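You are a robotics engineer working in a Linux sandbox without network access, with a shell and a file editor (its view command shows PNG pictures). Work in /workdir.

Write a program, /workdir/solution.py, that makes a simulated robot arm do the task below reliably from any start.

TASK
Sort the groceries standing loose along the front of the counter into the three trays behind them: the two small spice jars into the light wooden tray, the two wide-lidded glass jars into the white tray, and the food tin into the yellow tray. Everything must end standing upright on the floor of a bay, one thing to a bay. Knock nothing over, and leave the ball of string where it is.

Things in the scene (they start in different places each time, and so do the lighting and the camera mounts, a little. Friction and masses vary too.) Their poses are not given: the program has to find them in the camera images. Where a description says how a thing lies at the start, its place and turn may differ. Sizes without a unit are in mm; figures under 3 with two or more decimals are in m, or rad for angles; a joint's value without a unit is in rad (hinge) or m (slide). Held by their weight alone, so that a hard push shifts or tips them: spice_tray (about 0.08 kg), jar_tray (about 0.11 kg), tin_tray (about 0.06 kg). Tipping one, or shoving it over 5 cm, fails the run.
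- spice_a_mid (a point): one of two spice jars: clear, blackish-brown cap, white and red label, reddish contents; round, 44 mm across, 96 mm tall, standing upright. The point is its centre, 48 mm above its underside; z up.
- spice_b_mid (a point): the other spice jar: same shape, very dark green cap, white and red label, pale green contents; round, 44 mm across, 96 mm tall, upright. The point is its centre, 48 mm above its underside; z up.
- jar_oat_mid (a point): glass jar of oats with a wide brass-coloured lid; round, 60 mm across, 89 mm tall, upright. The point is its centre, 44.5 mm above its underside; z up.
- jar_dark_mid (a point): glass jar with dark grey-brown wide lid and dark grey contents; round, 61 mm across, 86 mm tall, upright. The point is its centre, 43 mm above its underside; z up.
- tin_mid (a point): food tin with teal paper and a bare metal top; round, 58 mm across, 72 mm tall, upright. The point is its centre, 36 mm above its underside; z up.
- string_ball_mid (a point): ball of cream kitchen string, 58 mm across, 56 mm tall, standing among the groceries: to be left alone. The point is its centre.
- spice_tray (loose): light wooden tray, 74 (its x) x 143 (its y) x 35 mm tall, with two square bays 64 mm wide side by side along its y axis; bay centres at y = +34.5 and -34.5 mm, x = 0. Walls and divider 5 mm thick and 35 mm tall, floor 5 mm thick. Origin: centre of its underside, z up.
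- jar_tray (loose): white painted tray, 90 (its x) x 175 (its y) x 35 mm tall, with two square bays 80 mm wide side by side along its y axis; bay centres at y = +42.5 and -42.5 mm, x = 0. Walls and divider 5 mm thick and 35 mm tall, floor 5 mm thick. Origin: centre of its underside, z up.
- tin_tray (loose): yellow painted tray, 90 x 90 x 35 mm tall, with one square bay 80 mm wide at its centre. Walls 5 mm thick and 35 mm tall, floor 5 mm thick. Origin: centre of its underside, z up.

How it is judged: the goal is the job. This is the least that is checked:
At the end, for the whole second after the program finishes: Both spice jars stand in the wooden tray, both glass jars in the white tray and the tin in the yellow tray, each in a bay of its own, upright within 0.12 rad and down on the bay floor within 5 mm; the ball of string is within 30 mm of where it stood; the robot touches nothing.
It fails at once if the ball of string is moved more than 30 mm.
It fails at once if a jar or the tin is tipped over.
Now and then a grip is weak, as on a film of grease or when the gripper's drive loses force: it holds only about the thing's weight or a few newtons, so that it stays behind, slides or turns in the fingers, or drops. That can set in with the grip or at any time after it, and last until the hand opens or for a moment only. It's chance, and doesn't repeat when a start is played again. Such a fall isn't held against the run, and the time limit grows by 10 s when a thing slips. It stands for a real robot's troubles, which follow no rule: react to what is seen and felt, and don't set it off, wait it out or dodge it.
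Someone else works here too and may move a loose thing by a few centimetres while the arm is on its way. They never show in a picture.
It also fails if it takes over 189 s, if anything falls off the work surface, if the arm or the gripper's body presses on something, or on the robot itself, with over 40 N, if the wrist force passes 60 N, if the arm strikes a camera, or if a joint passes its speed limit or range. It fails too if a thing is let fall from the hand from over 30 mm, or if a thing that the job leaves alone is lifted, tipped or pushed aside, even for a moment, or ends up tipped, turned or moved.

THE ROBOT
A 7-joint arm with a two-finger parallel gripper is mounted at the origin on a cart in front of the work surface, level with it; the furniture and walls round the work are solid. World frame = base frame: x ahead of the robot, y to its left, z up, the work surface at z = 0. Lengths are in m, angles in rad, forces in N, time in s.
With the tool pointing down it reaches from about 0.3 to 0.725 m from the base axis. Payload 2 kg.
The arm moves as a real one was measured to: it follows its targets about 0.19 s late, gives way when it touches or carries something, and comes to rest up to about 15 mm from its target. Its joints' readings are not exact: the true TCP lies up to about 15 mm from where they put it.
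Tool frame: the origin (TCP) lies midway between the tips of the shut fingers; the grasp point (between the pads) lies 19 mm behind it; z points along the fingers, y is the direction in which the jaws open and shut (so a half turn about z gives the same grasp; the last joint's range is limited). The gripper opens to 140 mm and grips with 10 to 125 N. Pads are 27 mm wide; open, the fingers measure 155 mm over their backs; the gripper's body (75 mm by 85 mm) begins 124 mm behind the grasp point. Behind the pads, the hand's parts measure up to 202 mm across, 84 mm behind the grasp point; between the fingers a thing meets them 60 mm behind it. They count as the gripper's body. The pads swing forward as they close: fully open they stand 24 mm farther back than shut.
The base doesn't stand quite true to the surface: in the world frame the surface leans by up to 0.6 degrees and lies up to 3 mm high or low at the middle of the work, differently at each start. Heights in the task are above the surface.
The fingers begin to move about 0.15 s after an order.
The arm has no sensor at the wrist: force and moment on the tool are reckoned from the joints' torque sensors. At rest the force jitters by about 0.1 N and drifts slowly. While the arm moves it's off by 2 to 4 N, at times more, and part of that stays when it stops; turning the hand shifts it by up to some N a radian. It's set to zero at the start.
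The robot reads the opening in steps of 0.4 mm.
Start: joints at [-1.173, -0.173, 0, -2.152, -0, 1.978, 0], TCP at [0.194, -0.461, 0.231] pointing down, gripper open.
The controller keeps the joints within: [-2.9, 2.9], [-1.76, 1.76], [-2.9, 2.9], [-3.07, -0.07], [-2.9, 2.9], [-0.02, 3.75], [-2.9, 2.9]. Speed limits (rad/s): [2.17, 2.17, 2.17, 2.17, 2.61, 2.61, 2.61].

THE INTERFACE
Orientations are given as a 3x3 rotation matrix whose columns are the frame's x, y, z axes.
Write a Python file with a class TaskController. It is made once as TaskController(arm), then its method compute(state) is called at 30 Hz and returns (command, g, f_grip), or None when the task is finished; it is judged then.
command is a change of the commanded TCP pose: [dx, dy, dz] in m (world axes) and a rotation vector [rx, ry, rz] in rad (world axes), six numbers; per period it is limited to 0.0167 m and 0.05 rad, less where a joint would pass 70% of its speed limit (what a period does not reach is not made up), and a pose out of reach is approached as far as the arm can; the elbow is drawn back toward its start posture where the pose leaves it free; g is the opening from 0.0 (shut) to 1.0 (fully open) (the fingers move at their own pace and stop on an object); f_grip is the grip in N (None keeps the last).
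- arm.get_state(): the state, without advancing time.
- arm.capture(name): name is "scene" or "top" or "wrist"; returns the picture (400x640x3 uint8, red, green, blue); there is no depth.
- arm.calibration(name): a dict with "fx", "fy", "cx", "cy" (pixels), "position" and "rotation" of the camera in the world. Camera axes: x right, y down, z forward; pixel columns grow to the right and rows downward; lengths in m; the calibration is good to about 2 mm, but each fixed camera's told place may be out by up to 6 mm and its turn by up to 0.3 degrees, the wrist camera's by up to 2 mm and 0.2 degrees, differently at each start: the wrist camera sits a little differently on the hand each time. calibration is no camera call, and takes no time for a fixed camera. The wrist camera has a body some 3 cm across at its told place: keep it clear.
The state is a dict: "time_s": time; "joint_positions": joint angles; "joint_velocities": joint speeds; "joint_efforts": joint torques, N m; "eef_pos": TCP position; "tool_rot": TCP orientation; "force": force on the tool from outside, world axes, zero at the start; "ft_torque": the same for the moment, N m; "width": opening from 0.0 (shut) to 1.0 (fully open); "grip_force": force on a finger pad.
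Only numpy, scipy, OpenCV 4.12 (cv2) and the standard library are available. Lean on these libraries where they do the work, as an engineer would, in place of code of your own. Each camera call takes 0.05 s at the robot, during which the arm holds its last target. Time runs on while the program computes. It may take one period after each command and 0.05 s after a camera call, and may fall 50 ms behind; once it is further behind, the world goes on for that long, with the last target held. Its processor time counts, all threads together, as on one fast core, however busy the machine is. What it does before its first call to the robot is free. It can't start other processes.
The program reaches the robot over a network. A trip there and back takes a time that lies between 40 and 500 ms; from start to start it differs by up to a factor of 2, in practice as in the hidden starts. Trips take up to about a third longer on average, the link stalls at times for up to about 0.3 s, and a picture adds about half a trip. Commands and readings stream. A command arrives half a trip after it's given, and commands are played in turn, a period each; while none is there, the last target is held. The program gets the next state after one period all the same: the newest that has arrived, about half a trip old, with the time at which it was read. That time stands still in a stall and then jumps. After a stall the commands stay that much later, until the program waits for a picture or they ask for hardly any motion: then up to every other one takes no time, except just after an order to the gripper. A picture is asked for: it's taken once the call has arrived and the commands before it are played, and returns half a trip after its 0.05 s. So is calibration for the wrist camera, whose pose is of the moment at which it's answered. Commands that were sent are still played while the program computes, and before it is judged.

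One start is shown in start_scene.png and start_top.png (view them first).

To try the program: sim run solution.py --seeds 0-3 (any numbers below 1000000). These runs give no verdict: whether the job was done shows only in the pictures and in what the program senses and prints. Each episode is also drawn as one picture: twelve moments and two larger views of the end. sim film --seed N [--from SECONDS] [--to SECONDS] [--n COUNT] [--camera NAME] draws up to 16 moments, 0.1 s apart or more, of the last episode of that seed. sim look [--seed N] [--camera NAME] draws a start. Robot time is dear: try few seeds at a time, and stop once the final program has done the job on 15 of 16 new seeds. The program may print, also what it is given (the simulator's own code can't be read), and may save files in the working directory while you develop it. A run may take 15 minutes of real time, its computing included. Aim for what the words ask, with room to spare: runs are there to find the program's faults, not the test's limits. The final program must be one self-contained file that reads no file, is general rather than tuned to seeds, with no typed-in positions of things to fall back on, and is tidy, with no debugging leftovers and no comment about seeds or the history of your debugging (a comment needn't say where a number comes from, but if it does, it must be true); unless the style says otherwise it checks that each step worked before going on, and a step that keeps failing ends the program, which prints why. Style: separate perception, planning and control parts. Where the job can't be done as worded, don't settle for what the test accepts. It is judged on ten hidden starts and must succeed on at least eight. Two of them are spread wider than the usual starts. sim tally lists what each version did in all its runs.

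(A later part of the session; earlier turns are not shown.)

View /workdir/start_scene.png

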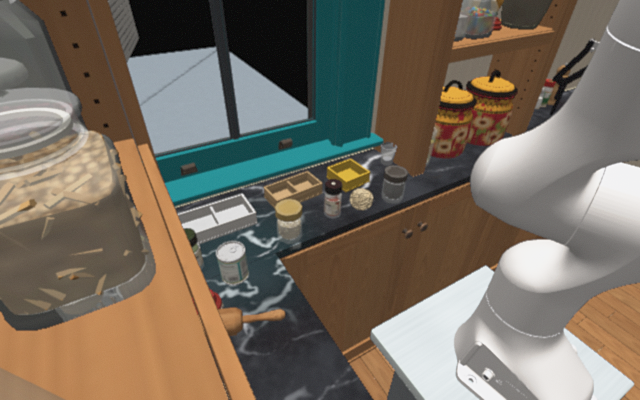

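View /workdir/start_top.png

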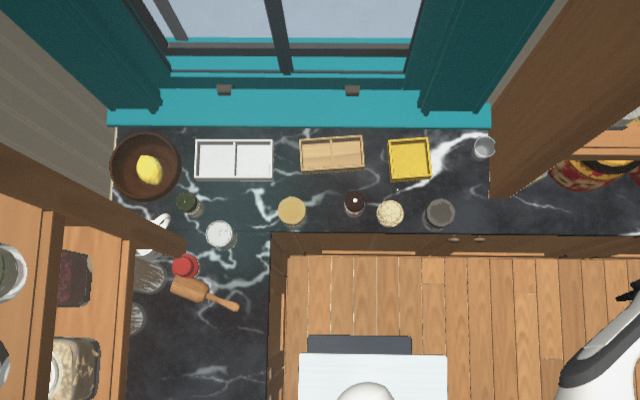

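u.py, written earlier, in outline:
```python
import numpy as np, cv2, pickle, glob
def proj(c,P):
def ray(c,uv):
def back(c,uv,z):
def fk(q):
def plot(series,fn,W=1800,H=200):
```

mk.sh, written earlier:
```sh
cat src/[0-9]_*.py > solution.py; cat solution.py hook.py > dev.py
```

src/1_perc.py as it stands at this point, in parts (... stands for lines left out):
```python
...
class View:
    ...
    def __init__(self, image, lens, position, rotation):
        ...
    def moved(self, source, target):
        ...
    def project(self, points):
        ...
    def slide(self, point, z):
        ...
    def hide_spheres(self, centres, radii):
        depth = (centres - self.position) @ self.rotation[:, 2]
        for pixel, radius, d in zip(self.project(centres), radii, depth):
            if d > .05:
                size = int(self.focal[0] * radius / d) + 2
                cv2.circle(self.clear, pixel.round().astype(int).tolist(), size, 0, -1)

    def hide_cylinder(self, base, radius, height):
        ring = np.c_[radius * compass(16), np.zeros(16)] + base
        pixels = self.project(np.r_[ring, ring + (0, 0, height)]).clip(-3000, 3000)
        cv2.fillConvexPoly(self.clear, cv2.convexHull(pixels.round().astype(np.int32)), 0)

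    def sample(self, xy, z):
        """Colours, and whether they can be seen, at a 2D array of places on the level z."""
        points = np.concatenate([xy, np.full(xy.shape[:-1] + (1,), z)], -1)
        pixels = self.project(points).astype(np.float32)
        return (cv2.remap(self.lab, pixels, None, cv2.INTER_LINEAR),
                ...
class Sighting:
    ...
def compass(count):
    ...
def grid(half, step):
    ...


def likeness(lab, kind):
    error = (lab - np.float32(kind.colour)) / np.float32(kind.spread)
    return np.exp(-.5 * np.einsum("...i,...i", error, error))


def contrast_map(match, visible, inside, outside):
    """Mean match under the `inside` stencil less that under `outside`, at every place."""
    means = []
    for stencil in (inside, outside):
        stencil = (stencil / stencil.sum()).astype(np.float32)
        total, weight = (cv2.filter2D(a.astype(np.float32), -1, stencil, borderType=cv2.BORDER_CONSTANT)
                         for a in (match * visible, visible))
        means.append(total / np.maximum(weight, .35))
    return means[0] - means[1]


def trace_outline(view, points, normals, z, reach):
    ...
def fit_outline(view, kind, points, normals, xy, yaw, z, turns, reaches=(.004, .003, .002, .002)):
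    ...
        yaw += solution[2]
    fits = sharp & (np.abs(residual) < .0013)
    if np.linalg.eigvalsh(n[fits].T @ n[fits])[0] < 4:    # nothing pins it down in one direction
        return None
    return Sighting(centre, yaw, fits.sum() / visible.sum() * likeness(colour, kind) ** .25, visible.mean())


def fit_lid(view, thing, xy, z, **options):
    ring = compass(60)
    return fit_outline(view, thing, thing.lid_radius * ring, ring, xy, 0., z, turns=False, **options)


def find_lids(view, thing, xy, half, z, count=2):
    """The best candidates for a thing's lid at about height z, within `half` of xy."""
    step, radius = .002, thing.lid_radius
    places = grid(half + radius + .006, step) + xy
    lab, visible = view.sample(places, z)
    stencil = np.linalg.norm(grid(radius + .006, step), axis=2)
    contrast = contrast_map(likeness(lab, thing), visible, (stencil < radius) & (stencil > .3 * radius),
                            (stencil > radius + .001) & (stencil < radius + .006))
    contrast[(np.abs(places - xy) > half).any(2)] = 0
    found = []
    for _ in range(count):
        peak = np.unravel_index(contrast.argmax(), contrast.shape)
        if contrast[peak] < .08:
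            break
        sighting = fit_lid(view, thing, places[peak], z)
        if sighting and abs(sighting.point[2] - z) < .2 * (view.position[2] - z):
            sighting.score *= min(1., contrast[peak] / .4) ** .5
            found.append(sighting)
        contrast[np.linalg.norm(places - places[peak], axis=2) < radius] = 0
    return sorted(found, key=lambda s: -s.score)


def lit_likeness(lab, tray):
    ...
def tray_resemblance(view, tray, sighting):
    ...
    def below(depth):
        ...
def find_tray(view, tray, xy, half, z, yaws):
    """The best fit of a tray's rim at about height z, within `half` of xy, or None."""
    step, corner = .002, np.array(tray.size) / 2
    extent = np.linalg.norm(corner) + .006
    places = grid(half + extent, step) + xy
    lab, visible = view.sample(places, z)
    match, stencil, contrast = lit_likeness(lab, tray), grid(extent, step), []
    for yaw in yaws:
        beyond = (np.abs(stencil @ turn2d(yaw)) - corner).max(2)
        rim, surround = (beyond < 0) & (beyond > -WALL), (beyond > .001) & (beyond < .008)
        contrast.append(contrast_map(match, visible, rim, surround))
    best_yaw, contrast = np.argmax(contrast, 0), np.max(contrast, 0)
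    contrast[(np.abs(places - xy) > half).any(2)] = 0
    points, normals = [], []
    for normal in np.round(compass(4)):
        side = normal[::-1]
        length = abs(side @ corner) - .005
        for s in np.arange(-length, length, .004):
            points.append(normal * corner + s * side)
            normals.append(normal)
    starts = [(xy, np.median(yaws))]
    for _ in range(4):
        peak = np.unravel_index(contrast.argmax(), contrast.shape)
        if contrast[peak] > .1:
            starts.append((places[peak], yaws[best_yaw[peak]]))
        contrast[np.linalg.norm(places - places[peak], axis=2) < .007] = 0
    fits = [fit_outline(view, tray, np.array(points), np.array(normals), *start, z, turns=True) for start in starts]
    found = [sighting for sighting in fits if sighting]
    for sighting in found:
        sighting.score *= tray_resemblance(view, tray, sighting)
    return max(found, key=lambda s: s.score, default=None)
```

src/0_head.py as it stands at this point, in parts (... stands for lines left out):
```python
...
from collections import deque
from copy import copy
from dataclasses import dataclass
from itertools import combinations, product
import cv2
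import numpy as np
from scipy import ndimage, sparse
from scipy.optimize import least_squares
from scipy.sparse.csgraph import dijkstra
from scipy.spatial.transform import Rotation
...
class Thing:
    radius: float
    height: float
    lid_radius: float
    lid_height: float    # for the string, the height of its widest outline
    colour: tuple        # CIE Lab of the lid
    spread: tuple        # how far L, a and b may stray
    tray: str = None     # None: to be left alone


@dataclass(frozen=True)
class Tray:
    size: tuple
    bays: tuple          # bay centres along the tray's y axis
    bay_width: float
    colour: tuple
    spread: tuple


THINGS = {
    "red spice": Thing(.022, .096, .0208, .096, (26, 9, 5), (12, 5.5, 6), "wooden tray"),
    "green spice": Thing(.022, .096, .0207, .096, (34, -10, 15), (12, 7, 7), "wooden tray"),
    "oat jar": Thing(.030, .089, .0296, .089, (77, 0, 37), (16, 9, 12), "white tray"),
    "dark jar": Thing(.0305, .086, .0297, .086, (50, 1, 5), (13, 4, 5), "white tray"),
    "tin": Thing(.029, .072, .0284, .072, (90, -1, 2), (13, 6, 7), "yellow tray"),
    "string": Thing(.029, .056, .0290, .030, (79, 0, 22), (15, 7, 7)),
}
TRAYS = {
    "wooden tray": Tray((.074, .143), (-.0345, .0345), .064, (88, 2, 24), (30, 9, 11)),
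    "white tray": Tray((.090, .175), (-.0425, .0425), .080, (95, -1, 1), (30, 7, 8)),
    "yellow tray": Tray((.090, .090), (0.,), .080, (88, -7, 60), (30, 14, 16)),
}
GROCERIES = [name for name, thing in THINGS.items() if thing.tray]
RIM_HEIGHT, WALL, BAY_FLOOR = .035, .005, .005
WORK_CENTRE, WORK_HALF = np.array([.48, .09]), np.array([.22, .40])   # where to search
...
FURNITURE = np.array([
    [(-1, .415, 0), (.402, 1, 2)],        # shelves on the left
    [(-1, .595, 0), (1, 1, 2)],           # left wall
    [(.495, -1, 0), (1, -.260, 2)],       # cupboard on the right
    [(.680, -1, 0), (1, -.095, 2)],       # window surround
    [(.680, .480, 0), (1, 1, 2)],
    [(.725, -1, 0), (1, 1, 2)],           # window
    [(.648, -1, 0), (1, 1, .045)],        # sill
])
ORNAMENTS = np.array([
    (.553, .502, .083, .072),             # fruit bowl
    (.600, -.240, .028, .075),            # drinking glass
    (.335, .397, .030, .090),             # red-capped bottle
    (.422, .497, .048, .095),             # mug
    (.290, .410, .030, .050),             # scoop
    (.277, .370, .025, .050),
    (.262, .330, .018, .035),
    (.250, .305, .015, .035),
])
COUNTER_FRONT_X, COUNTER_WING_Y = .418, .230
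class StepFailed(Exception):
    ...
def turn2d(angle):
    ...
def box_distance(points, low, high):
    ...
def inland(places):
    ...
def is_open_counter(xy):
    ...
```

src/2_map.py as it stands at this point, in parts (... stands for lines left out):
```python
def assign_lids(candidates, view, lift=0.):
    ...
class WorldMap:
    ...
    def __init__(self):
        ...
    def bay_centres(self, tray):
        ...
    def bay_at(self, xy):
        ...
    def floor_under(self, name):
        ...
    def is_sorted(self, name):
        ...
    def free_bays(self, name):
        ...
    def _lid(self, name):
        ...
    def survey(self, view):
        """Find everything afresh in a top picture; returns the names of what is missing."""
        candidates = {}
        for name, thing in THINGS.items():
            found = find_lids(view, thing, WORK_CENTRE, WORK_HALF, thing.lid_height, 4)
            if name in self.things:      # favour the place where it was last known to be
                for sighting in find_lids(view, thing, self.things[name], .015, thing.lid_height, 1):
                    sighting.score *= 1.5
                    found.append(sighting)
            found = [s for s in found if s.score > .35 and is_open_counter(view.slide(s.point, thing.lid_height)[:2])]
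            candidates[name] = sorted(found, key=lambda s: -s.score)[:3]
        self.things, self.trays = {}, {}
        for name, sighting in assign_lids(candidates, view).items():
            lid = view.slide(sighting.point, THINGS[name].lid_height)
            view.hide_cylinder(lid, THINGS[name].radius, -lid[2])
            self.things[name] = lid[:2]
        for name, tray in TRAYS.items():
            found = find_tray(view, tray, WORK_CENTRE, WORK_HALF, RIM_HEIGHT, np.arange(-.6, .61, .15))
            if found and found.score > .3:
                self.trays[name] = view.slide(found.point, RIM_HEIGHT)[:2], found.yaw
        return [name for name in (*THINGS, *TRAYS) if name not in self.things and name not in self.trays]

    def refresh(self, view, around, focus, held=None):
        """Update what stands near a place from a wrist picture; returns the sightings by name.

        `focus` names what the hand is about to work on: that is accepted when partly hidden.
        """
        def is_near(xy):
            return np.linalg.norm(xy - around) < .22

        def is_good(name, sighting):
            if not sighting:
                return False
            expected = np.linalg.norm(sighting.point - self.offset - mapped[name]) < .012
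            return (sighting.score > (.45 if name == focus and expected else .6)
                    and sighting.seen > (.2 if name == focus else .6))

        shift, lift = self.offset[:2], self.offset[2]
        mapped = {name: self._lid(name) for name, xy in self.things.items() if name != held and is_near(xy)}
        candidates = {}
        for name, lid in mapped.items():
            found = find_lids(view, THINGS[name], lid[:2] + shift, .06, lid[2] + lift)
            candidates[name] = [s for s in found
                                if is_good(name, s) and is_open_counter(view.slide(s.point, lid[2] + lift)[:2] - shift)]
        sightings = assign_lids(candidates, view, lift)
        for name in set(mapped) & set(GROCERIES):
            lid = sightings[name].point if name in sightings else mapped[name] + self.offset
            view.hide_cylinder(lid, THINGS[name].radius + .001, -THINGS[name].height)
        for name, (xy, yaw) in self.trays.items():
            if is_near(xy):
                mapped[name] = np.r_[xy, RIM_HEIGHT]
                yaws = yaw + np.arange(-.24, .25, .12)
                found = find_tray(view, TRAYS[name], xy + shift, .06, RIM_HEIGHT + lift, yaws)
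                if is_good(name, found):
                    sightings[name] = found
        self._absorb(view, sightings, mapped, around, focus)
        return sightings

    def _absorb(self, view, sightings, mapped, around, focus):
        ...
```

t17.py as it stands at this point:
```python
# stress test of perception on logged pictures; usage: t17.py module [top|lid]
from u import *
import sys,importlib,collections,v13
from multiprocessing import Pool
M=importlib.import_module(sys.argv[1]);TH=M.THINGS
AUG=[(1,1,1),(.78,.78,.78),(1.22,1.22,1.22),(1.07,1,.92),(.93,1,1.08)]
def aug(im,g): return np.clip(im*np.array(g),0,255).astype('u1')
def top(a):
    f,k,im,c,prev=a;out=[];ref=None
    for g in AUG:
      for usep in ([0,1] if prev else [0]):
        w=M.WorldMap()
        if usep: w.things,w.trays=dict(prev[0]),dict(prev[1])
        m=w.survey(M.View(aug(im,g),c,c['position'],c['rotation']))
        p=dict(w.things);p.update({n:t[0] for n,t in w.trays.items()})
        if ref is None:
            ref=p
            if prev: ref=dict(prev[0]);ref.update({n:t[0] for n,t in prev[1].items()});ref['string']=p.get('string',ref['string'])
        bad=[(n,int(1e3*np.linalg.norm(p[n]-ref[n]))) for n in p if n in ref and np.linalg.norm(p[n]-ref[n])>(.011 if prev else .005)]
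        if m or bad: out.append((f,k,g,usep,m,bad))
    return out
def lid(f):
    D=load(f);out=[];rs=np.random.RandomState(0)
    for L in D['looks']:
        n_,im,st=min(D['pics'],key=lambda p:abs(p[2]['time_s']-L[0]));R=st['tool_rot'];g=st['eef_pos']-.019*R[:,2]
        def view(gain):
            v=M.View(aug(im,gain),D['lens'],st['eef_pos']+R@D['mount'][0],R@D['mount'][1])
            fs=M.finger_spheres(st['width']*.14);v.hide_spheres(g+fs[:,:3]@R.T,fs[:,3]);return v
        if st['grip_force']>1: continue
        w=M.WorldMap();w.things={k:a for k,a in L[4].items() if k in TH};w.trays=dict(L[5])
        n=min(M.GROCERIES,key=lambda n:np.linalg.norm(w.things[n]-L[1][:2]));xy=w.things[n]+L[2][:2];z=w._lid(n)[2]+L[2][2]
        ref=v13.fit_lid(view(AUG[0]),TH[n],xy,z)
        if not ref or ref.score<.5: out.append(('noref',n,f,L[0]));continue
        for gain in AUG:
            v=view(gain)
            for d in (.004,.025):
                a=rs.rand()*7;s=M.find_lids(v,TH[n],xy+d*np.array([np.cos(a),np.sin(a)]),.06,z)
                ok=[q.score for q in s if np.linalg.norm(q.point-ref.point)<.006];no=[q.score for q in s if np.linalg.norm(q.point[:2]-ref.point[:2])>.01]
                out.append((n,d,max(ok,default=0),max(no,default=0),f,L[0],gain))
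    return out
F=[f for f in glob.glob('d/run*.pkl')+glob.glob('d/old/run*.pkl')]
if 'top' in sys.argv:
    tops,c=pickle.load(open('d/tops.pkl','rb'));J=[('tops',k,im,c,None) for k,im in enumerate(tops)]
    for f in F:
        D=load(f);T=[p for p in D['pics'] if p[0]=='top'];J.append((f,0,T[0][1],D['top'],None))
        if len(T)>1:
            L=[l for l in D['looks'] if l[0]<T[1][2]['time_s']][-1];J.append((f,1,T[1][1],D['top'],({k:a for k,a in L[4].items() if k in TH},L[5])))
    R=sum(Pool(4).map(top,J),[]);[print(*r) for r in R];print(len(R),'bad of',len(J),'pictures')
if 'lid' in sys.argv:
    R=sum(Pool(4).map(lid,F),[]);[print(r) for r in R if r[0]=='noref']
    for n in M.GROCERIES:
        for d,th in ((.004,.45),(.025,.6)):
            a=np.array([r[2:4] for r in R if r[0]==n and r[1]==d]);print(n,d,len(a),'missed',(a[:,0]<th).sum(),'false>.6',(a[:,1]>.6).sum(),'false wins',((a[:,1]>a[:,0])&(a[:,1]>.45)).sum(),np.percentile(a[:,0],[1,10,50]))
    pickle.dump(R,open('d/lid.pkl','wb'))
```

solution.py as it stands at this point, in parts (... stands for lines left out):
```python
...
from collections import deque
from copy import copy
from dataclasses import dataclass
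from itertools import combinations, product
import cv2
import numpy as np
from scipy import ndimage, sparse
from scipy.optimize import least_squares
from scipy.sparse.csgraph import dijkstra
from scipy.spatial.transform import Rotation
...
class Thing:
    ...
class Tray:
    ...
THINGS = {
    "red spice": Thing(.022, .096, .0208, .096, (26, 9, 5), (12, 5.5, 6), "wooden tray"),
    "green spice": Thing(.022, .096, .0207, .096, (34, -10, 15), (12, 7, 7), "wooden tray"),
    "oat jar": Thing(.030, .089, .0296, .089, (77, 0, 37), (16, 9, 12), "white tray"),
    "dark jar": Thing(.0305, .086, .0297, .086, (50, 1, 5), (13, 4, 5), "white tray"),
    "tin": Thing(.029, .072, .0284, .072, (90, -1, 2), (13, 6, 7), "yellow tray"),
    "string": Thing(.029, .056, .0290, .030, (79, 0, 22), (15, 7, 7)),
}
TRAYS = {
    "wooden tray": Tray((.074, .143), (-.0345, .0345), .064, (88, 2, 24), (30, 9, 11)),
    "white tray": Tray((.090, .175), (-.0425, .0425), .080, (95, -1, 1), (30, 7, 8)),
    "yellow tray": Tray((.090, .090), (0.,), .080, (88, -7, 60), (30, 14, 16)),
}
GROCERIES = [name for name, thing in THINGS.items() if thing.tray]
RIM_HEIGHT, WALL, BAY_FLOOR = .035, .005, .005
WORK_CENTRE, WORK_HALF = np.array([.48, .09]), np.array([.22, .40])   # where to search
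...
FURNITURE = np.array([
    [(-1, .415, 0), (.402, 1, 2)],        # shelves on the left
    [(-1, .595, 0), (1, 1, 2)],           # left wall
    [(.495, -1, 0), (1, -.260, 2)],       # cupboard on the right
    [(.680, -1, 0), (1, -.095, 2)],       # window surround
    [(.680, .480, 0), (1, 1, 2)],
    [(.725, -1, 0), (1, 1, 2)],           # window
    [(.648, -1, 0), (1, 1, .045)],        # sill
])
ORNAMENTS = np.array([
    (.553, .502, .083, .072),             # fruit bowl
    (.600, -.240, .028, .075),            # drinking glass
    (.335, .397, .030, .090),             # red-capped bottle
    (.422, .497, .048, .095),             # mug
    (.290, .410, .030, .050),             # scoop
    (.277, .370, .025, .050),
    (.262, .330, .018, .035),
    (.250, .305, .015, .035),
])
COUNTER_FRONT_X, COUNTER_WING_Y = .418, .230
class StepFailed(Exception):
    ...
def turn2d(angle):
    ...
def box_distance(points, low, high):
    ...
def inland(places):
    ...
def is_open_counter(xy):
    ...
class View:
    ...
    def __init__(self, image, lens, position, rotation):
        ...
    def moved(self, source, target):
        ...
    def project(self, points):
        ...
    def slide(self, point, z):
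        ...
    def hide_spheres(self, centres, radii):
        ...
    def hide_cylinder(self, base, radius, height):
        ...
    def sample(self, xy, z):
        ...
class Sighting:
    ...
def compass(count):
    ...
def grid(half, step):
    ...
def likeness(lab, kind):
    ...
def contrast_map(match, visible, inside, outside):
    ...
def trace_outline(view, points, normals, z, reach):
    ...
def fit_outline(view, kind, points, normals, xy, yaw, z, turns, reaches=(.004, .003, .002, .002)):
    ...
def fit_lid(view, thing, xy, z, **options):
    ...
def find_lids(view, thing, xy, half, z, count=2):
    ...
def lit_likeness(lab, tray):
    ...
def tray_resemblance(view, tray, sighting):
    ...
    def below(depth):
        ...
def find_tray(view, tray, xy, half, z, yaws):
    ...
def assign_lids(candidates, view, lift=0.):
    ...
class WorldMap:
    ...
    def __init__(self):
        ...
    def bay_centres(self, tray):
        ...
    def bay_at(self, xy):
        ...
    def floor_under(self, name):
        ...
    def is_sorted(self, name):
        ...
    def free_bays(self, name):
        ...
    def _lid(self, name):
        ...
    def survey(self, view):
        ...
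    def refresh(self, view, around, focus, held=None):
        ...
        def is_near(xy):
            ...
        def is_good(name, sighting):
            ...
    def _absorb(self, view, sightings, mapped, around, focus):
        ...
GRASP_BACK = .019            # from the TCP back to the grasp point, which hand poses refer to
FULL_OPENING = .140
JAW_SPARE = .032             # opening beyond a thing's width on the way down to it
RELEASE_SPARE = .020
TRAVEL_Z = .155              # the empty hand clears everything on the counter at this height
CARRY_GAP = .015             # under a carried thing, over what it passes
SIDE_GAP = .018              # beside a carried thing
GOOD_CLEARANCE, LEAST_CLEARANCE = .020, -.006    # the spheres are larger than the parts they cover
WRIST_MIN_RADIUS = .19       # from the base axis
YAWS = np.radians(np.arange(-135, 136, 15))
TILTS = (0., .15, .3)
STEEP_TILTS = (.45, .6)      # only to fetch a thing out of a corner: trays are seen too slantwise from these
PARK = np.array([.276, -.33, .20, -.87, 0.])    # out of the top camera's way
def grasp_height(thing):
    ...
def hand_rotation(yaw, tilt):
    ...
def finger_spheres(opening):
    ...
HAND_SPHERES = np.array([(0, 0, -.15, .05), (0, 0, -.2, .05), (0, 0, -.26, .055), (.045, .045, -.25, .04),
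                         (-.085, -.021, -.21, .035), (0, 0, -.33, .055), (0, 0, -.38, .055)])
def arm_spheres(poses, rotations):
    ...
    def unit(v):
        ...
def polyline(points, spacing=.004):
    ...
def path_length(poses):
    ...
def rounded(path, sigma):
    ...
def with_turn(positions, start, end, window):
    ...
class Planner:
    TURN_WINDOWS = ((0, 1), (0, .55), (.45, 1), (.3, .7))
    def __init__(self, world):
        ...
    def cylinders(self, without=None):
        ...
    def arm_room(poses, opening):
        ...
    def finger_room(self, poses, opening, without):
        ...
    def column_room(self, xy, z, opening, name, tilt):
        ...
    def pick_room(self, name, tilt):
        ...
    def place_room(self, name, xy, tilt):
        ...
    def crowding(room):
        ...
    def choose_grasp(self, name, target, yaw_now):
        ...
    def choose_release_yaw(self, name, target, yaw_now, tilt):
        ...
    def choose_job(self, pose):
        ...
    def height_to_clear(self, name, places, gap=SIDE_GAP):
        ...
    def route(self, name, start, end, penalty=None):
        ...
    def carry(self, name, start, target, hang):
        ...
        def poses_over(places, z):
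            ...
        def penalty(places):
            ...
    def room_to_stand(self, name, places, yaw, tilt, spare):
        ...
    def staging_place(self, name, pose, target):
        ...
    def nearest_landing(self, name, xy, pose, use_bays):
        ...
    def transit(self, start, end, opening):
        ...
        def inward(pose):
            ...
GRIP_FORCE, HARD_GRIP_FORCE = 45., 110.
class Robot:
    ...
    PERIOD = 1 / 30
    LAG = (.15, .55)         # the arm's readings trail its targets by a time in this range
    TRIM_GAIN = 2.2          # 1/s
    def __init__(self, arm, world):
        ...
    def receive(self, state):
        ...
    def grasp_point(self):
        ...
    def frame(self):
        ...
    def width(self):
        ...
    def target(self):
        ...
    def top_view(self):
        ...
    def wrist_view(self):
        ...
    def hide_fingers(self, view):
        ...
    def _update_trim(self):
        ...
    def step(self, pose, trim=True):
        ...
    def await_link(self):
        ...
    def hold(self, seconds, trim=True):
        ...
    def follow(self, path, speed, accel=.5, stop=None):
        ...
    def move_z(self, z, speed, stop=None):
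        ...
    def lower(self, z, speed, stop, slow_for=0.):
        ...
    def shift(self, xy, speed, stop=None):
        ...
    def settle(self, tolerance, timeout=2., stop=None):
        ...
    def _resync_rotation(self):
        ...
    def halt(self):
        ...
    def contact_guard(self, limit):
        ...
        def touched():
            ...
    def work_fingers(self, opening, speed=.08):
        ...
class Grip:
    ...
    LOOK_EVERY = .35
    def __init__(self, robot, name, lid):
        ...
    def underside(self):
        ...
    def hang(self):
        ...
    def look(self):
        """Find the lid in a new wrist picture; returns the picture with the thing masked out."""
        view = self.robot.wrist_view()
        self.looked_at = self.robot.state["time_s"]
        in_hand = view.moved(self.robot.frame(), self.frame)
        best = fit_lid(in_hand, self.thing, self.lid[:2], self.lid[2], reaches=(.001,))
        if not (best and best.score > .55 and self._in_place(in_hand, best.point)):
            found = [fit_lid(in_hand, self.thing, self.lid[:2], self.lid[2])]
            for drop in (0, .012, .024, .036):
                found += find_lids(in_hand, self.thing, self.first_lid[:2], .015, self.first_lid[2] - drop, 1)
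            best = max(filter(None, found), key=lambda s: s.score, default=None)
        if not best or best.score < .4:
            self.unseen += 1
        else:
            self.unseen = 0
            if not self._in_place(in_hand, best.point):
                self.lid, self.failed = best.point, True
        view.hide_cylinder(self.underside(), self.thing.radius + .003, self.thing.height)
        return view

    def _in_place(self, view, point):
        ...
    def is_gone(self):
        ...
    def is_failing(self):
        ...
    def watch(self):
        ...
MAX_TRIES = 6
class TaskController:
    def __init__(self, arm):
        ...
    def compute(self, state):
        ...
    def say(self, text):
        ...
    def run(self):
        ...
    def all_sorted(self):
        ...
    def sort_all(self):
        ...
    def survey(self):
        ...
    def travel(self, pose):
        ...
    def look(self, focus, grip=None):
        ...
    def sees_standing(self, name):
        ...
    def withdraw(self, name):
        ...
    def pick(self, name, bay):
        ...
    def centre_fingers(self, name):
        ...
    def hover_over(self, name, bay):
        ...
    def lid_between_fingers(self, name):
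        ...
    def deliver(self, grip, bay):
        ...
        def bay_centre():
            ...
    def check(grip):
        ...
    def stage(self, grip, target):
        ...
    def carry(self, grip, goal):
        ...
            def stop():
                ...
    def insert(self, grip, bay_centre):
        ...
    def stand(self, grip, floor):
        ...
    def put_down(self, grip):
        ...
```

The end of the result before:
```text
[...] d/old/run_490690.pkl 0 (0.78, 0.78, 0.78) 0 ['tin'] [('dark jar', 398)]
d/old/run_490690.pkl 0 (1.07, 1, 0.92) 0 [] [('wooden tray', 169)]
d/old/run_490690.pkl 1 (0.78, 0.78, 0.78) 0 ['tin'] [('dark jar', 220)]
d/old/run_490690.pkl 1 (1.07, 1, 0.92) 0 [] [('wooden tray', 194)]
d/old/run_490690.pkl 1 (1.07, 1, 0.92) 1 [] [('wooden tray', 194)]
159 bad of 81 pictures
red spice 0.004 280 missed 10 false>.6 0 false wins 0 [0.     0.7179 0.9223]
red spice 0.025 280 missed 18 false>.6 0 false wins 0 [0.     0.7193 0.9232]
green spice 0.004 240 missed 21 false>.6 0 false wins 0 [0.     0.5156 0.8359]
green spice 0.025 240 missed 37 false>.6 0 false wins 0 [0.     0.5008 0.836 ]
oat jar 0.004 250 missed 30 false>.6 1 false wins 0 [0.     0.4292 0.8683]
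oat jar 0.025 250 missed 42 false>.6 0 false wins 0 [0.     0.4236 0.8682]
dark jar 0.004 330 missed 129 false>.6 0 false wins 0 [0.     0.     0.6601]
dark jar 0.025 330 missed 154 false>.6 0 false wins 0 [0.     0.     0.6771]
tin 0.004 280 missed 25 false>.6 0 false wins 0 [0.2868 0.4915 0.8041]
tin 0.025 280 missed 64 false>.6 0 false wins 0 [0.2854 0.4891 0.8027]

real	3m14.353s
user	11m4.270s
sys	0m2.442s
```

```bash
cd /workdir && cat > t18.py <<'E'
from u import *
import v13 as M,collections
TH=M.THINGS
G=M.grid(M.WORK_HALF,.012).reshape(-1,2)+M.WORK_CENTRE
G=np.array([p for p in G if M.is_open_counter(p) and M.inland(p)>.015])
def rgb(v,im,P):
    px=v.project(P).astype('f4')[None];ok=cv2.remap(v.clear,px,None,cv2.INTER_NEAREST)[0]>0
    return cv2.remap(im,px,None,cv2.INTER_LINEAR)[0][ok].astype(float)
def rec(v,im,n,pt):
    c=rgb(v,im,np.c_[G,0*G[:,0]]);
    l=rgb(v,im,np.c_[M.compass(30)*(TH[n].lid_radius-.005),np.zeros(30)]+pt)
    return np.median(c,0),np.median(l,0),len(c),np.percentile(c,30,axis=0)
R=collections.defaultdict(list)
tops,c=pickle.load(open('d/tops.pkl','rb'));J=[(im,c) for im in tops]
for f in glob.glob('d/run*.pkl')+glob.glob('d/old/run*.pkl'):
    D=load(f);J.append(([p for p in D['pics'] if p[0]=='top'][0][1],D['top']));rows=[]
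    for L in D['looks']:
        _,im,st=min(D['pics'],key=lambda p:abs(p[2]['time_s']-L[0]));Rr=st['tool_rot'];g=st['eef_pos']-.019*Rr[:,2]
        v=M.View(im,D['lens'],st['eef_pos']+Rr@D['mount'][0],Rr@D['mount'][1]);fs=M.finger_spheres(st['width']*.14);v.hide_spheres(g+fs[:,:3]@Rr.T,fs[:,3])
        for n,s in L[3].items():
            if n in TH and s[1]>.7: R['w',n].append(rec(v,im,n,s[3]));rows.append(R['w',n][-1][0])
    v=M.View(J[-1][0],D['top'],D['top']['position'],D['top']['rotation'])
    print(f[-10:],'wrist counter',np.median(rows,0),np.std(rows,0).round(1),'top',np.median(rgb(v,J[-1][0],np.c_[G,0*G[:,0]]),0))
for im,c in J:
    v=M.View(im,c,c['position'],c['rotation']);w=M.WorldMap();w.survey(M.View(im,c,c['position'],c['rotation']))
    for n in w.things: R['t',n].append(rec(v,im,n,w._lid(n)))
lab=lambda a:cv2.cvtColor((np.clip(a,0,255)/255).astype('f4')[None],cv2.COLOR_RGB2Lab)[0]
np.set_printoptions(precision=1)
for k in sorted(R):
    C=np.array([r[0] for r in R[k]]);Ld=np.array([r[1] for r in R[k]]);C3=np.array([r[3] for r in R[k]])
    print(k,len(C),'counter',C.mean(0),C.std(0),'raw',lab(Ld).mean(0),lab(Ld).std(0),'norm',lab(Ld/C*C.mean(0)).std(0),'p30',lab(Ld/C3*C3.mean(0)).std(0))
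E
OMP_NUM_THREADS=1 python3 t18.py
```

```text
488397.pkl wrist counter [80.5 88.5 80. ] [10.8  9.7 10.1] top [68. 73. 69.]
489268.pkl wrist counter [79.  85.  88.5] [6.9 7.5 8.6] top [89. 94. 92.]
489715.pkl wrist counter [82. 90. 88.] [14.4 11.3  9.4] top [69. 77. 74.]
490188.pkl wrist counter [81. 91. 90.] [10.1  9.4  9.6] top [80. 83. 80.]
490326.pkl wrist counter [78.5 85.  80. ] [13.2 10.   7.4] top [77.5 82.  76. ]
490053.pkl wrist counter [89. 97. 89.] [10.5 10.4 10.1] top [76. 78. 74.]
490764.pkl wrist counter [101.5 102.5  93. ] [13.4 10.6 10.1] top [80. 85. 81.]
489764.pkl wrist counter [80. 91. 85.] [16.4 12.2 10.3] top [74. 79. 76.]
489268.pkl wrist counter [80. 85. 88.] [8.8 7.7 7.9] top [89. 94. 92.]
489827.pkl wrist counter [77. 84. 84.] [13.7  8.8  7.3] top [82.  86.5 84.5]
490569.pkl wrist counter [96. 98. 95.] [13.6 10.3  9.6] top [70. 77. 79.]
488857.pkl wrist counter [82. 85. 83.] [12.3  9.3  8.8] top [74. 81. 82.]
488157.pkl wrist counter [75. 89. 89.] [18.3 14.8 12.2] top [70. 77. 77.]
492031.pkl wrist counter [81.  88.  84.5] [14.8 11.6 12. ] top [69. 75. 77.]
490002.pkl wrist counter [88. 93. 90.] [10.   8.8  9.8] top [71.5 78.  78. ]
491459.pkl wrist counter [91.  97.5 96.5] [12.4  9.9  9.7] top [86. 89. 86.]
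490353.pkl wrist counter [75. 87. 84.] [13.5  8.6  6.8] top [70.  78.  77.5]
489191.pkl wrist counter [81.  86.5 80. ] [16.7 14.1 10.8] top [74.  80.  78.5]
489977.pkl wrist counter [96.  99.5 94. ] [21.2 13.6 10.1] top [77.  80.5 80. ]
492783.pkl wrist counter [82.  95.5 88.5] [14.6  9.   8.3] top [81. 86. 83.]
489369.pkl wrist counter [ 93.75 100.    92.5 ] [16.2 12.4 10.3] top [85.  85.5 80. ]
490621.pkl wrist counter [85. 91. 93.] [14.9 11.5 12.2] top [71. 80. 79.]
490690.pkl wrist counter [81.  88.  85.5] [17.5 12.9 11.8] top [64.5 71.  70. ]
('t', 'dark jar') 59 counter [75.4 81.1 79.5] [6.4 5.5 5.1] raw [49.2  0.1  5.8] [2.  0.5 1.3] norm [2.6 1.1 1.6] p30 [3.  1.2 1.7]
('t', 'green spice') 59 counter [75.4 81.1 79.5] [6.4 5.5 5.1] raw [33.3 -8.3 13.3] [2.2 1.  1.6] norm [1.1 1.  2.1] p30 [1.2 0.7 2.4]
('t', 'oat jar') 59 counter [75.4 81.1 79.5] [6.4 5.5 5.1] raw [76.4 -0.2 31.4] [3.  1.1 1.9] norm [4.6 2.  3.3] p30 [5.3 2.3 3.8]
('t', 'red spice') 59 counter [75.4 81.1 79.5] [6.4 5.5 5.1] raw [23.4  6.8  4.5] [2.7 1.3 0.9] norm [1.6 1.9 1.1] p30 [1.2 2.1 1.2]
('t', 'string') 59 counter [75.4 81.1 79.5] [6.4 5.5 5.1] raw [78.7 -0.7 22.1] [3.4 1.1 1.6] norm [5.2 2.1 3.2] p30 [5.8 2.1 3.6]
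('t', 'tin') 59 counter [75.4 81.1 79.5] [6.4 5.5 5.1] raw [86.5 -1.4  3.5] [2.2 0.5 1.9] norm [4.9 1.7 2.4] p30 [5.5 1.7 2.8]
('w', 'dark jar') 164 counter [87.5 91.  87.9] [16.2 11.4 10. ] raw [55.3  1.6  5.9] [5.5 0.6 2.1] norm [5.3 4.8 6.2] p30 [2.7 4.9 3. ]
('w', 'green spice') 196 counter [84.8 92.3 89.8] [14.4 11.5 10.9] raw [37.5 -9.2 16.3] [4.8 1.3 2.1] norm [3.  2.6 3.4] p30 [1.8 3.2 2.2]
('w', 'oat jar') 209 counter [87.4 92.1 88.8] [15.7 11.9 10.6] raw [83.9 -2.  32.5] [6.4 2.8 2.5] norm [7.3 5.2 8.1] p30 [4.8 7.3 4.6]
('w', 'red spice') 136 counter [85.5 90.9 87.9] [15.6 12.5 11. ] raw [26.9  9.5  5.7] [4.4 1.5 1.7] norm [2.9 3.6 3.4] p30 [1.7 3.2 1.5]
('w', 'string') 201 counter [85.3 89.6 86.2] [15.4 11.2  9.8] raw [84.5 -0.5 22.3] [6.2 1.9 3.2] norm [8.2 4.9 7.4] p30 [6.  6.7 5. ]
('w', 'tin') 220 counter [85.8 89.5 86.1] [15.5 11.5 10. ] raw [91.2  0.1  2.4] [3.9 0.6 2. ] norm [8.2 3.9 7.6] p30 [6.1 6.  3.3]
```

```bash
cd /workdir && python3 - <<'E'
def sub(f,a,b):
    s=open(f).read();assert s.count(a)==1,(f,a);open(f,'w').write(s.replace(a,b))
P='src/1_perc.py'
sub(P,'''    def hide_cylinder(self, base, radius, height):
        ring = np.c_[radius * compass(16), np.zeros(16)] + base
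        pixels = self.project(np.r_[ring, ring + (0, 0, height)]).clip(-3000, 3000)
        cv2.fillConvexPoly(self.clear, cv2.convexHull(pixels.round().astype(np.int32)), 0)
''','''    def hide_prism(self, outline, base, height):
        ring = np.c_[outline, np.zeros(len(outline))] + base
        pixels = self.project(np.r_[ring, ring + (0, 0, height)]).clip(-3000, 3000)
        cv2.fillConvexPoly(self.clear, cv2.convexHull(pixels.round().astype(np.int32)), 0)

    def hide_cylinder(self, base, radius, height):
        self.hide_prism(radius * compass(16), base, height)
''')
sub(P,'''def fit_lid(view, thing, xy, z, **options):
    ring = compass(60)
    return fit_outline(view, thing, thing.lid_radius * ring, ring, xy, 0., z, turns=False, **options)
''','''def fit_lid(view, thing, xy, z, **options):
    ring = normals = compass(60)
    if thing.is_ball:    # on a level plane its outline is drawn out along the line of sight
        slant = (xy - view.position[:2]) / (view.position[2] - z)
        stretch = np.eye(2) + np.outer(slant, slant) / (1 + np.sqrt(1 + slant @ slant))
        ring, normals = ring @ stretch, ring @ np.linalg.inv(stretch)
        normals /= np.linalg.norm(normals, axis=1, keepdims=True)
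    return fit_outline(view, thing, thing.lid_radius * ring, normals, xy, 0., z, turns=False, **options)


def roundness_map(lab, visible, radius, step):
    """At every place, how well the edges at `radius` from it run in a circle: 1 if all of them do."""
    gx, gy = (cv2.Sobel(lab, -1, dx, dy, scale=1 / 8) for dx, dy in ((0, 1), (1, 0)))
    xx, yy, xy = ((a * b).sum(2) for a, b in ((gx, gx), (gy, gy), (gx, gy)))
    weight = ndimage.binary_erosion(visible) / (xx + yy + 2.)
    x, y = np.moveaxis(grid(radius + 2 * step, step), -1, 0)
    ring, angle = np.exp(-((np.hypot(x, y) - radius) / step) ** 2), np.arctan2(y, x)
    return sum(cv2.filter2D(edges * weight, -1, ring * wave(2 * angle) / ring.sum(), borderType=cv2.BORDER_CONSTANT)
               for edges, wave in ((xx - yy, np.cos), (2 * xy, np.sin)))
''')
s=open(P).read();a=s.index('    contrast = contrast_map(likeness(lab, thing)');b=s.index('    return sorted(found, key=lambda s: -s.score)\n\n\ndef lit_')
s=s[:a]+'''    inside, outside = mean_maps(likeness(lab, thing), visible, (stencil < radius) & (stencil > .3 * radius),
                                (stencil > radius + .001) & (stencil < radius + .006))
    merit = inside - outside + np.sqrt(np.maximum(inside, 0)) * roundness_map(lab, visible, radius, step)
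    merit[(np.abs(places - xy) > half).any(2)] = 0
    found = []
    for _ in range(count):
        peak = np.unravel_index(merit.argmax(), merit.shape)
        if merit[peak] < .1:
            break
        sighting = fit_lid(view, thing, places[peak], z)
        if sighting and abs(sighting.point[2] - z) < .2 * (view.position[2] - z):
            sighting.score *= min(1., merit[peak] / .6) ** .5
            found.append(sighting)
        merit[np.linalg.norm(places - places[peak], axis=2) < radius] = 0
'''+s[b:]
open(P,'w').write(s)
sub(P,'''def contrast_map(match, visible, inside, outside):
    """Mean match under the `inside` stencil less that under `outside`, at every place."""
    means = []
    for stencil in (inside, outside):
''','''def mean_maps(match, visible, *stencils):
    """For each stencil, the mean match under it at every place."""
    means = []
    for stencil in stencils:
''')
sub(P,"    return means[0] - means[1]\n","    return means\n")
sub(P,"contrast.append(contrast_map(match, visible, rim, surround))","contrast.append(np.subtract(*mean_maps(match, visible, rim, surround)))")
H='src/0_head.py'
sub(H,'''    tray: str = None     # None: to be left alone
''','''    tray: str = None     # None: to be left alone
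    is_ball: bool = False
''')
sub(H,"(79, 0, 22), (15, 7, 7)),","(79, 0, 22), (15, 7, 7), is_ball=True),")
s=open(H).read();a=s.index('    "wooden tray": Tray');b=s.index('}\nGROC');L=s[a:b].splitlines(True)
s=s[:a]+L[2]+L[1]+L[0]+s[b:];s=s.replace('TRAYS = {\n','TRAYS = {    # the easiest to tell apart comes first\n');open(H,'w').write(s)
M='src/2_map.py'
sub(M,"        self.things, self.trays = {}, {}\n        for name, sighting in assign","        known_trays, self.things, self.trays = self.trays, {}, {}\n        for name, sighting in assign")
sub(M,'''            found = find_tray(view, tray, WORK_CENTRE, WORK_HALF, RIM_HEIGHT, np.arange(-.6, .61, .15))
            if found and found.score > .3:
                self.trays[name] = view.slide(found.point, RIM_HEIGHT)[:2], found.yaw
''','''            found = [find_tray(view, tray, WORK_CENTRE, WORK_HALF, RIM_HEIGHT, np.arange(-.6, .61, .15))]
            if name in known_trays:
                xy, yaw = known_trays[name]
                found.append(find_tray(view, tray, xy, .015, RIM_HEIGHT, np.array([yaw])))
            found = [s for s in found if s and s.score > .3 and abs(s.point[2] - RIM_HEIGHT) < .03]
            if found:
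                best = max(found, key=lambda s: s.score)
                rim = view.slide(best.point, RIM_HEIGHT)
                corners = np.array(tray.size) / 2 * np.array(list(product((-1, 1), repeat=2)))
                view.hide_prism(corners @ turn2d(best.yaw).T, rim, -RIM_HEIGHT)
                self.trays[name] = rim[:2], best.yaw
''')
sub('t17.py',"AUG=[(1,1,1),(.78,.78,.78),(1.22,1.22,1.22),(1.07,1,.92),(.93,1,1.08)]","AUG=[(1,1,1),(.86,.86,.86),(1.14,1.14,1.14),(1.035,1,.96),(.965,1,1.04)]")
E
sh mk.sh; export OMP_NUM_THREADS=1;  python3 t17.py v13 top lid | tail -14; python3 t17.py solution top lid
```

```text
d/old/run_490690.pkl 0 (1.035, 1, 0.96) 0 [] [('wooden tray', 194)]
d/old/run_490690.pkl 1 (1.035, 1, 0.96) 0 [] [('wooden tray', 194)]
d/old/run_490690.pkl 1 (1.035, 1, 0.96) 1 [] [('wooden tray', 194)]
83 bad of 81 pictures
red spice 0.004 280 missed 1 false>.6 0 false wins 0 [0.5283 0.8233 0.943 ]
red spice 0.025 280 missed 7 false>.6 0 false wins 0 [0.5204 0.8246 0.9447]
green spice 0.004 240 missed 10 false>.6 0 false wins 0 [0.3032 0.6463 0.8616]
green spice 0.025 240 missed 18 false>.6 0 false wins 0 [0.2959 0.6412 0.8598]
oat jar 0.004 250 missed 18 false>.6 0 false wins 0 [0.     0.6466 0.9254]
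oat jar 0.025 250 missed 21 false>.6 0 false wins 0 [0.     0.6506 0.9254]
dark jar 0.004 330 missed 89 false>.6 0 false wins 0 [0.     0.     0.7994]
dark jar 0.025 330 missed 104 false>.6 0 false wins 1 [0.     0.     0.8004]
tin 0.004 280 missed 1 false>.6 0 false wins 0 [0.5777 0.7727 0.9189]
tin 0.025 280 missed 5 false>.6 0 false wins 0 [0.5757 0.773  0.918 ]
tops 17 (1, 1, 1) 0 ['wooden tray'] []
tops 17 (0.86, 0.86, 0.86) 0 ['wooden tray'] []
tops 17 (1.14, 1.14, 1.14) 0 ['wooden tray'] []
tops 17 (1.035, 1, 0.96) 0 ['wooden tray'] []
tops 17 (0.965, 1, 1.04) 0 ['wooden tray'] []
tops 21 (1.14, 1.14, 1.14) 0 ['white tray'] []
tops 23 (1, 1, 1) 0 ['yellow tray'] []
tops 23 (0.86, 0.86, 0.86) 0 ['yellow tray'] []
tops 23 (1.14, 1.14, 1.14) 0 ['yellow tray'] []
tops 23 (1.035, 1, 0.96) 0 ['yellow tray'] []
tops 23 (0.965, 1, 1.04) 0 ['yellow tray'] []
d/old/run_490053.pkl 0 (1, 1, 1) 0 ['yellow tray'] []
d/old/run_490053.pkl 0 (0.86, 0.86, 0.86) 0 ['yellow tray'] []
d/old/run_490053.pkl 0 (1.14, 1.14, 1.14) 0 ['yellow tray'] []
d/old/run_490053.pkl 0 (1.035, 1, 0.96) 0 ['yellow tray'] []
d/old/run_490053.pkl 0 (0.965, 1, 1.04) 0 ['yellow tray'] []
d/old/run_490053.pkl 1 (1, 1, 1) 0 ['yellow tray'] []
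d/old/run_490053.pkl 1 (1, 1, 1) 1 ['yellow tray'] []
d/old/run_490053.pkl 1 (0.86, 0.86, 0.86) 0 ['yellow tray'] []
d/old/run_490053.pkl 1 (0.86, 0.86, 0.86) 1 ['yellow tray'] []
d/old/run_490053.pkl 1 (1.14, 1.14, 1.14) 0 ['dark jar', 'yellow tray'] []
d/old/run_490053.pkl 1 (1.14, 1.14, 1.14) 1 ['yellow tray'] []
d/old/run_490053.pkl 1 (1.035, 1, 0.96) 0 ['dark jar', 'yellow tray'] []
d/old/run_490053.pkl 1 (1.035, 1, 0.96) 1 ['yellow tray'] []
d/old/run_490053.pkl 1 (0.965, 1, 1.04) 0 ['yellow tray'] []
d/old/run_490053.pkl 1 (0.965, 1, 1.04) 1 ['yellow tray'] []
d/old/run_489764.pkl 1 (1.035, 1, 0.96) 0 ['dark jar'] []
d/old/run_489764.pkl 1 (1.035, 1, 0.96) 1 [] [('dark jar', 17)]
d/old/run_489369.pkl 1 (1.035, 1, 0.96) 0 ['dark jar'] []
d/old/run_490690.pkl 1 (1.14, 1.14, 1.14) 0 ['yellow tray'] []
30 bad of 81 pictures
red spice 0.004 280 missed 0 false>.6 0 false wins 0 [0.653  0.8253 0.9432]
red spice 0.025 280 missed 1 false>.6 0 false wins 0 [0.6458 0.8273 0.9448]
green spice 0.004 240 missed 3 false>.6 0 false wins 0 [0.4375 0.7102 0.8617]
green spice 0.025 240 missed 9 false>.6 0 false wins 0 [0.4339 0.7101 0.8598]
oat jar 0.004 250 missed 3 false>.6 0 false wins 0 [0.4587 0.7489 0.9254]
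oat jar 0.025 250 missed 12 false>.6 0 false wins 0 [0.455  0.7489 0.9251]
dark jar 0.004 330 missed 33 false>.6 0 false wins 0 [0.     0.4515 0.8121]
dark jar 0.025 330 missed 53 false>.6 0 false wins 0 [0.     0.4477 0.8124]
tin 0.004 280 missed 0 false>.6 0 false wins 0 [0.6316 0.7727 0.9189]
tin 0.025 280 missed 3 false>.6 0 false wins 0 [0.631 0.773 0.918]
```

```bash
cd /workdir && cat > t19.py <<'E'
from u import *
import solution as S
from solution import *
tops,c=pickle.load(open('d/tops.pkl','rb'))
o=S.find_tray;ims=[]
def ft(v,t,*a):
    r=o(v,t,*a);print(t.size,r);return r
S.find_tray=ft
for k,g in ((17,1),(23,1),(21,1.14)):
    im=np.clip(tops[k]*g,0,255).astype('u1');v=View(im,c,c['position'],c['rotation']);print(WorldMap().survey(v))
    ims.append(cv2.resize(im[70:220,80:540],None,fx=3,fy=3))
cv2.imwrite('m.png',np.vstack(ims)[...,::-1])
R=pickle.load(open('d/lid.pkl','rb'))
import collections
C=collections.defaultdict(list)
for r in R:
    if r[0]=='dark jar' and r[1]==.004: C[r[4],round(r[5],1)].append(round(float(r[2]),2))
for k,v in C.items():
    if min(v)<.45: print(k,v)
E
OMP_NUM_THREADS=1 python3 t19.py
```

View /workdir/m.png

```text
(0.09, 0.09) Sighting(point=array([0.5836, 0.1036, 0.0561]), yaw=np.float64(0.012418599698464565), score=np.float64(0.8856165048660151), seen=np.float64(1.0))
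(0.09, 0.175) Sighting(point=array([ 0.5656, -0.071 ,  0.0561]), yaw=np.float64(0.01153811486335285), score=np.float64(0.8843651989484387), seen=np.float64(1.0))
(0.074, 0.143) Sighting(point=array([0.5751, 0.2976, 0.0657]), yaw=np.float64(-0.03614255974766156), score=np.float64(0.8121894052241224), seen=np.float64(1.0))
['wooden tray']
(0.09, 0.09) Sighting(point=array([ 0.5627, -0.1092,  0.0682]), yaw=np.float64(-0.051915528057778604), score=np.float64(0.7343911086688728), seen=np.float64(1.0))
(0.09, 0.175) Sighting(point=array([0.5683, 0.1079, 0.0452]), yaw=np.float64(-0.06061873303004457), score=np.float64(0.861508770331167), seen=np.float64(1.0))
(0.074, 0.143) Sighting(point=array([0.5586, 0.315 , 0.0533]), yaw=np.float64(-0.07911514580321223), score=np.float64(0.8208259358202555), seen=np.float64(1.0))
['yellow tray']
(0.09, 0.09) Sighting(point=array([0.5859, 0.1074, 0.06  ]), yaw=np.float64(0.028186310018619078), score=np.float64(0.9431722958788292), seen=np.float64(1.0))
(0.09, 0.175) Sighting(point=array([0.5745, 0.2781, 0.0665]), yaw=np.float64(-0.08152582648295512), score=np.float64(0.9532836880672235), seen=np.float64(1.0))
(0.074, 0.143) Sighting(point=array([ 0.5582, -0.0609,  0.0474]), yaw=np.float64(-0.08832064839856586), score=np.float64(0.841096288578226), seen=np.float64(1.0))
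['white tray']
('d/run_489715.pkl', 85.8) [0.69, 0.88, 0.0, 0.48, 0.67]
('d/run_489715.pkl', 86.0) [0.69, 0.89, 0.42, 0.49, 0.68]
('d/run_489715.pkl', 86.4) [0.69, 0.88, 0.0, 0.47, 0.68]
('d/run_489715.pkl', 91.9) [0.69, 0.88, 0.0, 0.48, 0.67]
('d/run_489715.pkl', 92.1) [0.69, 0.88, 0.0, 0.48, 0.67]
('d/run_489715.pkl', 92.5) [0.69, 0.89, 0.0, 0.49, 0.67]
('d/run_489715.pkl', 98.1) [0.68, 0.88, 0.0, 0.46, 0.67]
('d/run_489715.pkl', 98.3) [0.68, 0.88, 0.0, 0.45, 0.67]
('d/run_489715.pkl', 98.7) [0.68, 0.88, 0.0, 0.47, 0.67]
('d/run_489715.pkl', 104.8) [0.68, 0.88, 0.0, 0.46, 0.67]
('d/run_489715.pkl', 105.0) [0.68, 0.88, 0.0, 0.46, 0.67]
('d/run_489715.pkl', 105.4) [0.68, 0.88, 0.0, 0.47, 0.67]
('d/run_489715.pkl', 111.0) [0.67, 0.87, 0.0, 0.44, 0.67]
('d/run_489715.pkl', 111.2) [0.68, 0.88, 0.0, 0.44, 0.67]
('d/run_489715.pkl', 111.6) [0.68, 0.88, 0.0, 0.46, 0.67]
('d/run_489715.pkl', 117.0) [0.68, 0.87, 0.0, 0.44, 0.67]
('d/run_489715.pkl', 117.2) [0.68, 0.88, 0.0, 0.45, 0.67]
('d/run_489715.pkl', 117.6) [0.68, 0.88, 0.0, 0.44, 0.67]
('d/old/run_490053.pkl', 56.0) [0.0, 0.79, 0.0, 0.41, 0.8]
('d/old/run_489764.pkl', 104.2) [0.56, 0.0, 0.51, 0.4, 0.0]
('d/old/run_490569.pkl', 19.0) [0.76, 0.8, 0.66, 0.0, 0.69]
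('d/old/run_491459.pkl', 74.9) [0.86, 0.91, 0.0, 0.0, 0.81]
('d/old/run_489369.pkl', 97.2) [0.62, 0.74, 0.46, 0.4, 0.67]
```

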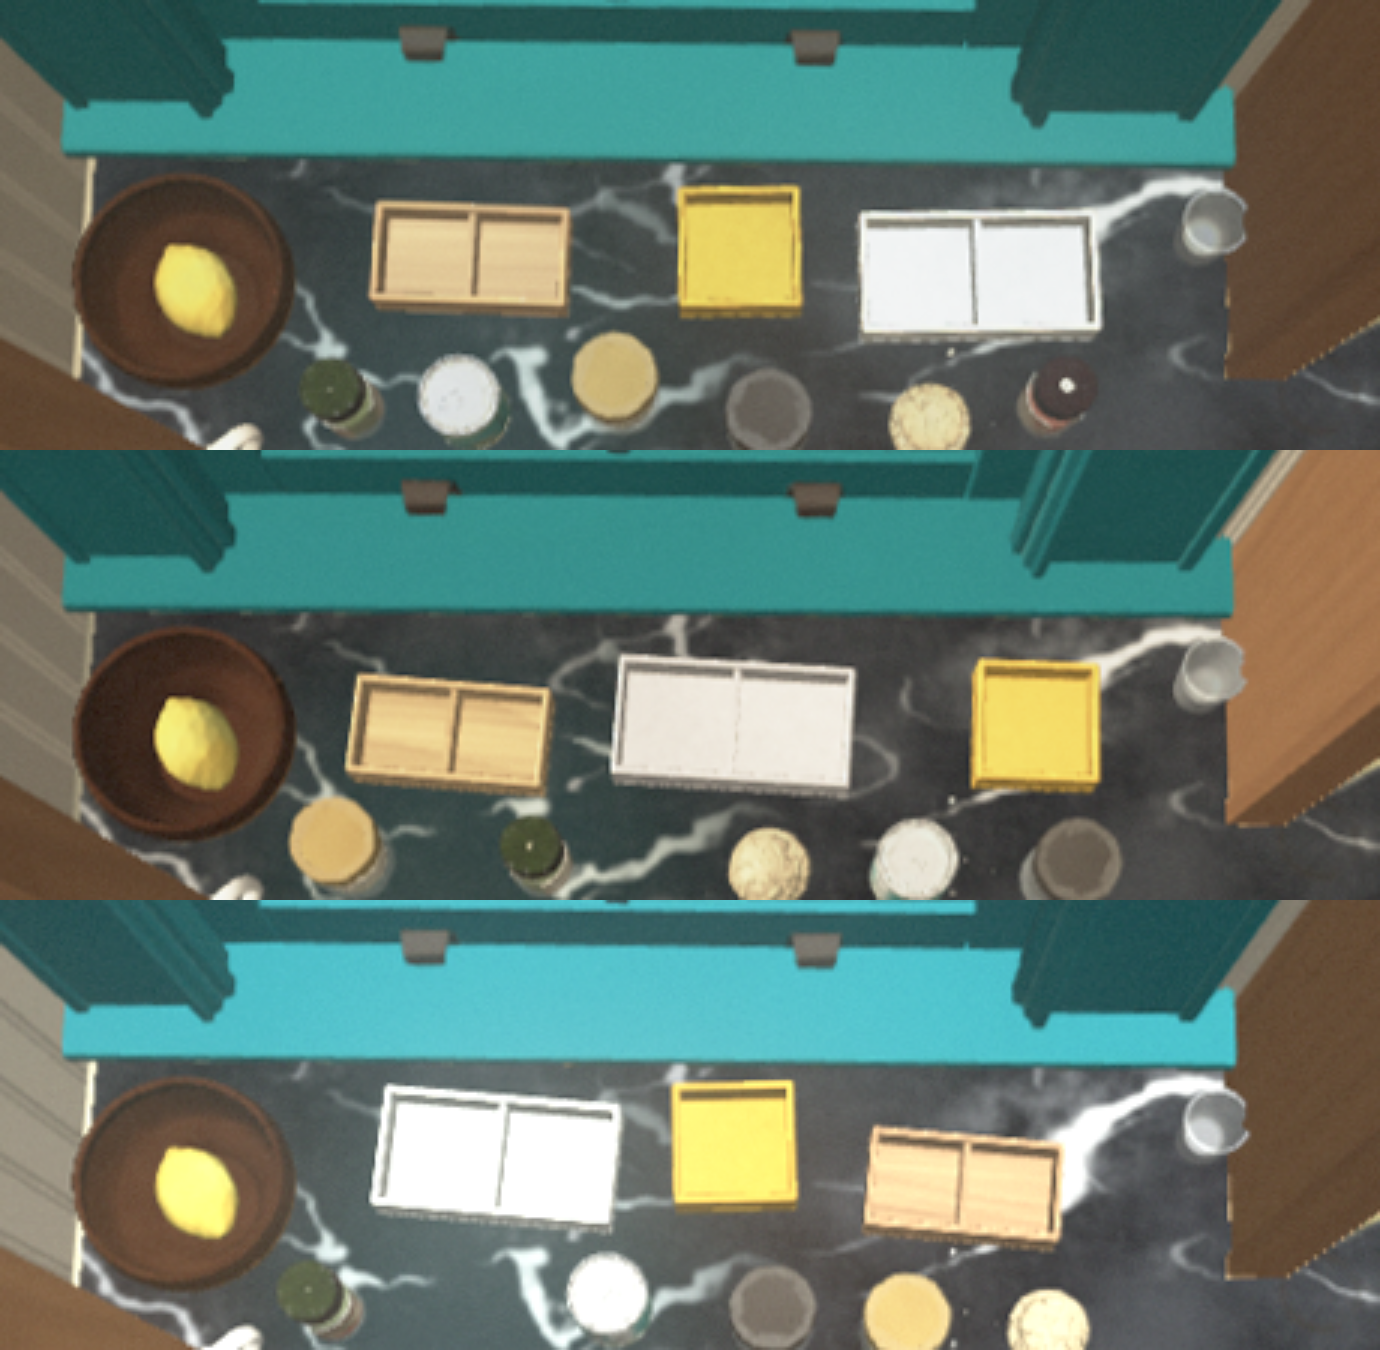

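```bash
cd /workdir && python3 - <<'E'
def sub(f,a,b):
    s=open(f).read();assert s.count(a)==1,(f,a);open(f,'w').write(s.replace(a,b))
M='src/2_map.py'
sub(M,'''            found = [s for s in found if s and s.score > .3 and abs(s.point[2] - RIM_HEIGHT) < .03]
            if found:
                best = max(found, key=lambda s: s.score)
''','''            best = max(filter(None, found), key=lambda s: s.score, default=None)
            if best and best.score > .3:
''')
sub('src/0_head.py',"(50, 1, 5), (13, 4, 5)","(54, 1, 6), (16, 4.5, 6)")
sub(M,'''            found = find_lids(view, THINGS[name], lid[:2] + shift, .06, lid[2] + lift)
''','''            found = find_lids(view, THINGS[name], lid[:2] + shift, .06, lid[2] + lift)
            if name == focus:
                found += find_lids(view, THINGS[name], lid[:2] + shift, .006, lid[2] + lift, 1)
''')
t=open('t17.py').read()
t=t.replace(",.06,z)\n",",.06,z)\n                if d<.01: s+=M.find_lids(v,TH[n],xy+.003*np.array([np.cos(a),np.sin(a)]),.006,z,1)\n");open('t17.py','w').write(t)
E
sh mk.sh; export OMP_NUM_THREADS=1; python3 t17.py solution top lid; python3 t19.py | grep run_
```

```text
d/old/run_490053.pkl 1 (1.035, 1, 0.96) 0 ['dark jar'] []
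1 bad of 81 pictures
red spice 0.004 280 missed 0 false>.6 0 false wins 0 [0.6534 0.8253 0.945 ]
red spice 0.025 280 missed 1 false>.6 0 false wins 0 [0.6458 0.8273 0.9448]
green spice 0.004 240 missed 3 false>.6 0 false wins 0 [0.4375 0.7112 0.8617]
green spice 0.025 240 missed 9 false>.6 0 false wins 0 [0.4339 0.7101 0.8598]
oat jar 0.004 250 missed 2 false>.6 0 false wins 0 [0.4889 0.749  0.9254]
oat jar 0.025 250 missed 12 false>.6 0 false wins 0 [0.455  0.7489 0.9251]
dark jar 0.004 330 missed 2 false>.6 0 false wins 0 [0.5861 0.7286 0.8581]
dark jar 0.025 330 missed 5 false>.6 0 false wins 0 [0.5346 0.7284 0.8578]
tin 0.004 280 missed 0 false>.6 0 false wins 0 [0.633  0.7727 0.9189]
tin 0.025 280 missed 3 false>.6 0 false wins 0 [0.631 0.773 0.918]
('d/old/run_489764.pkl', 104.2) [0.59, 0.0, 0.58, 0.51, 0.0]
```

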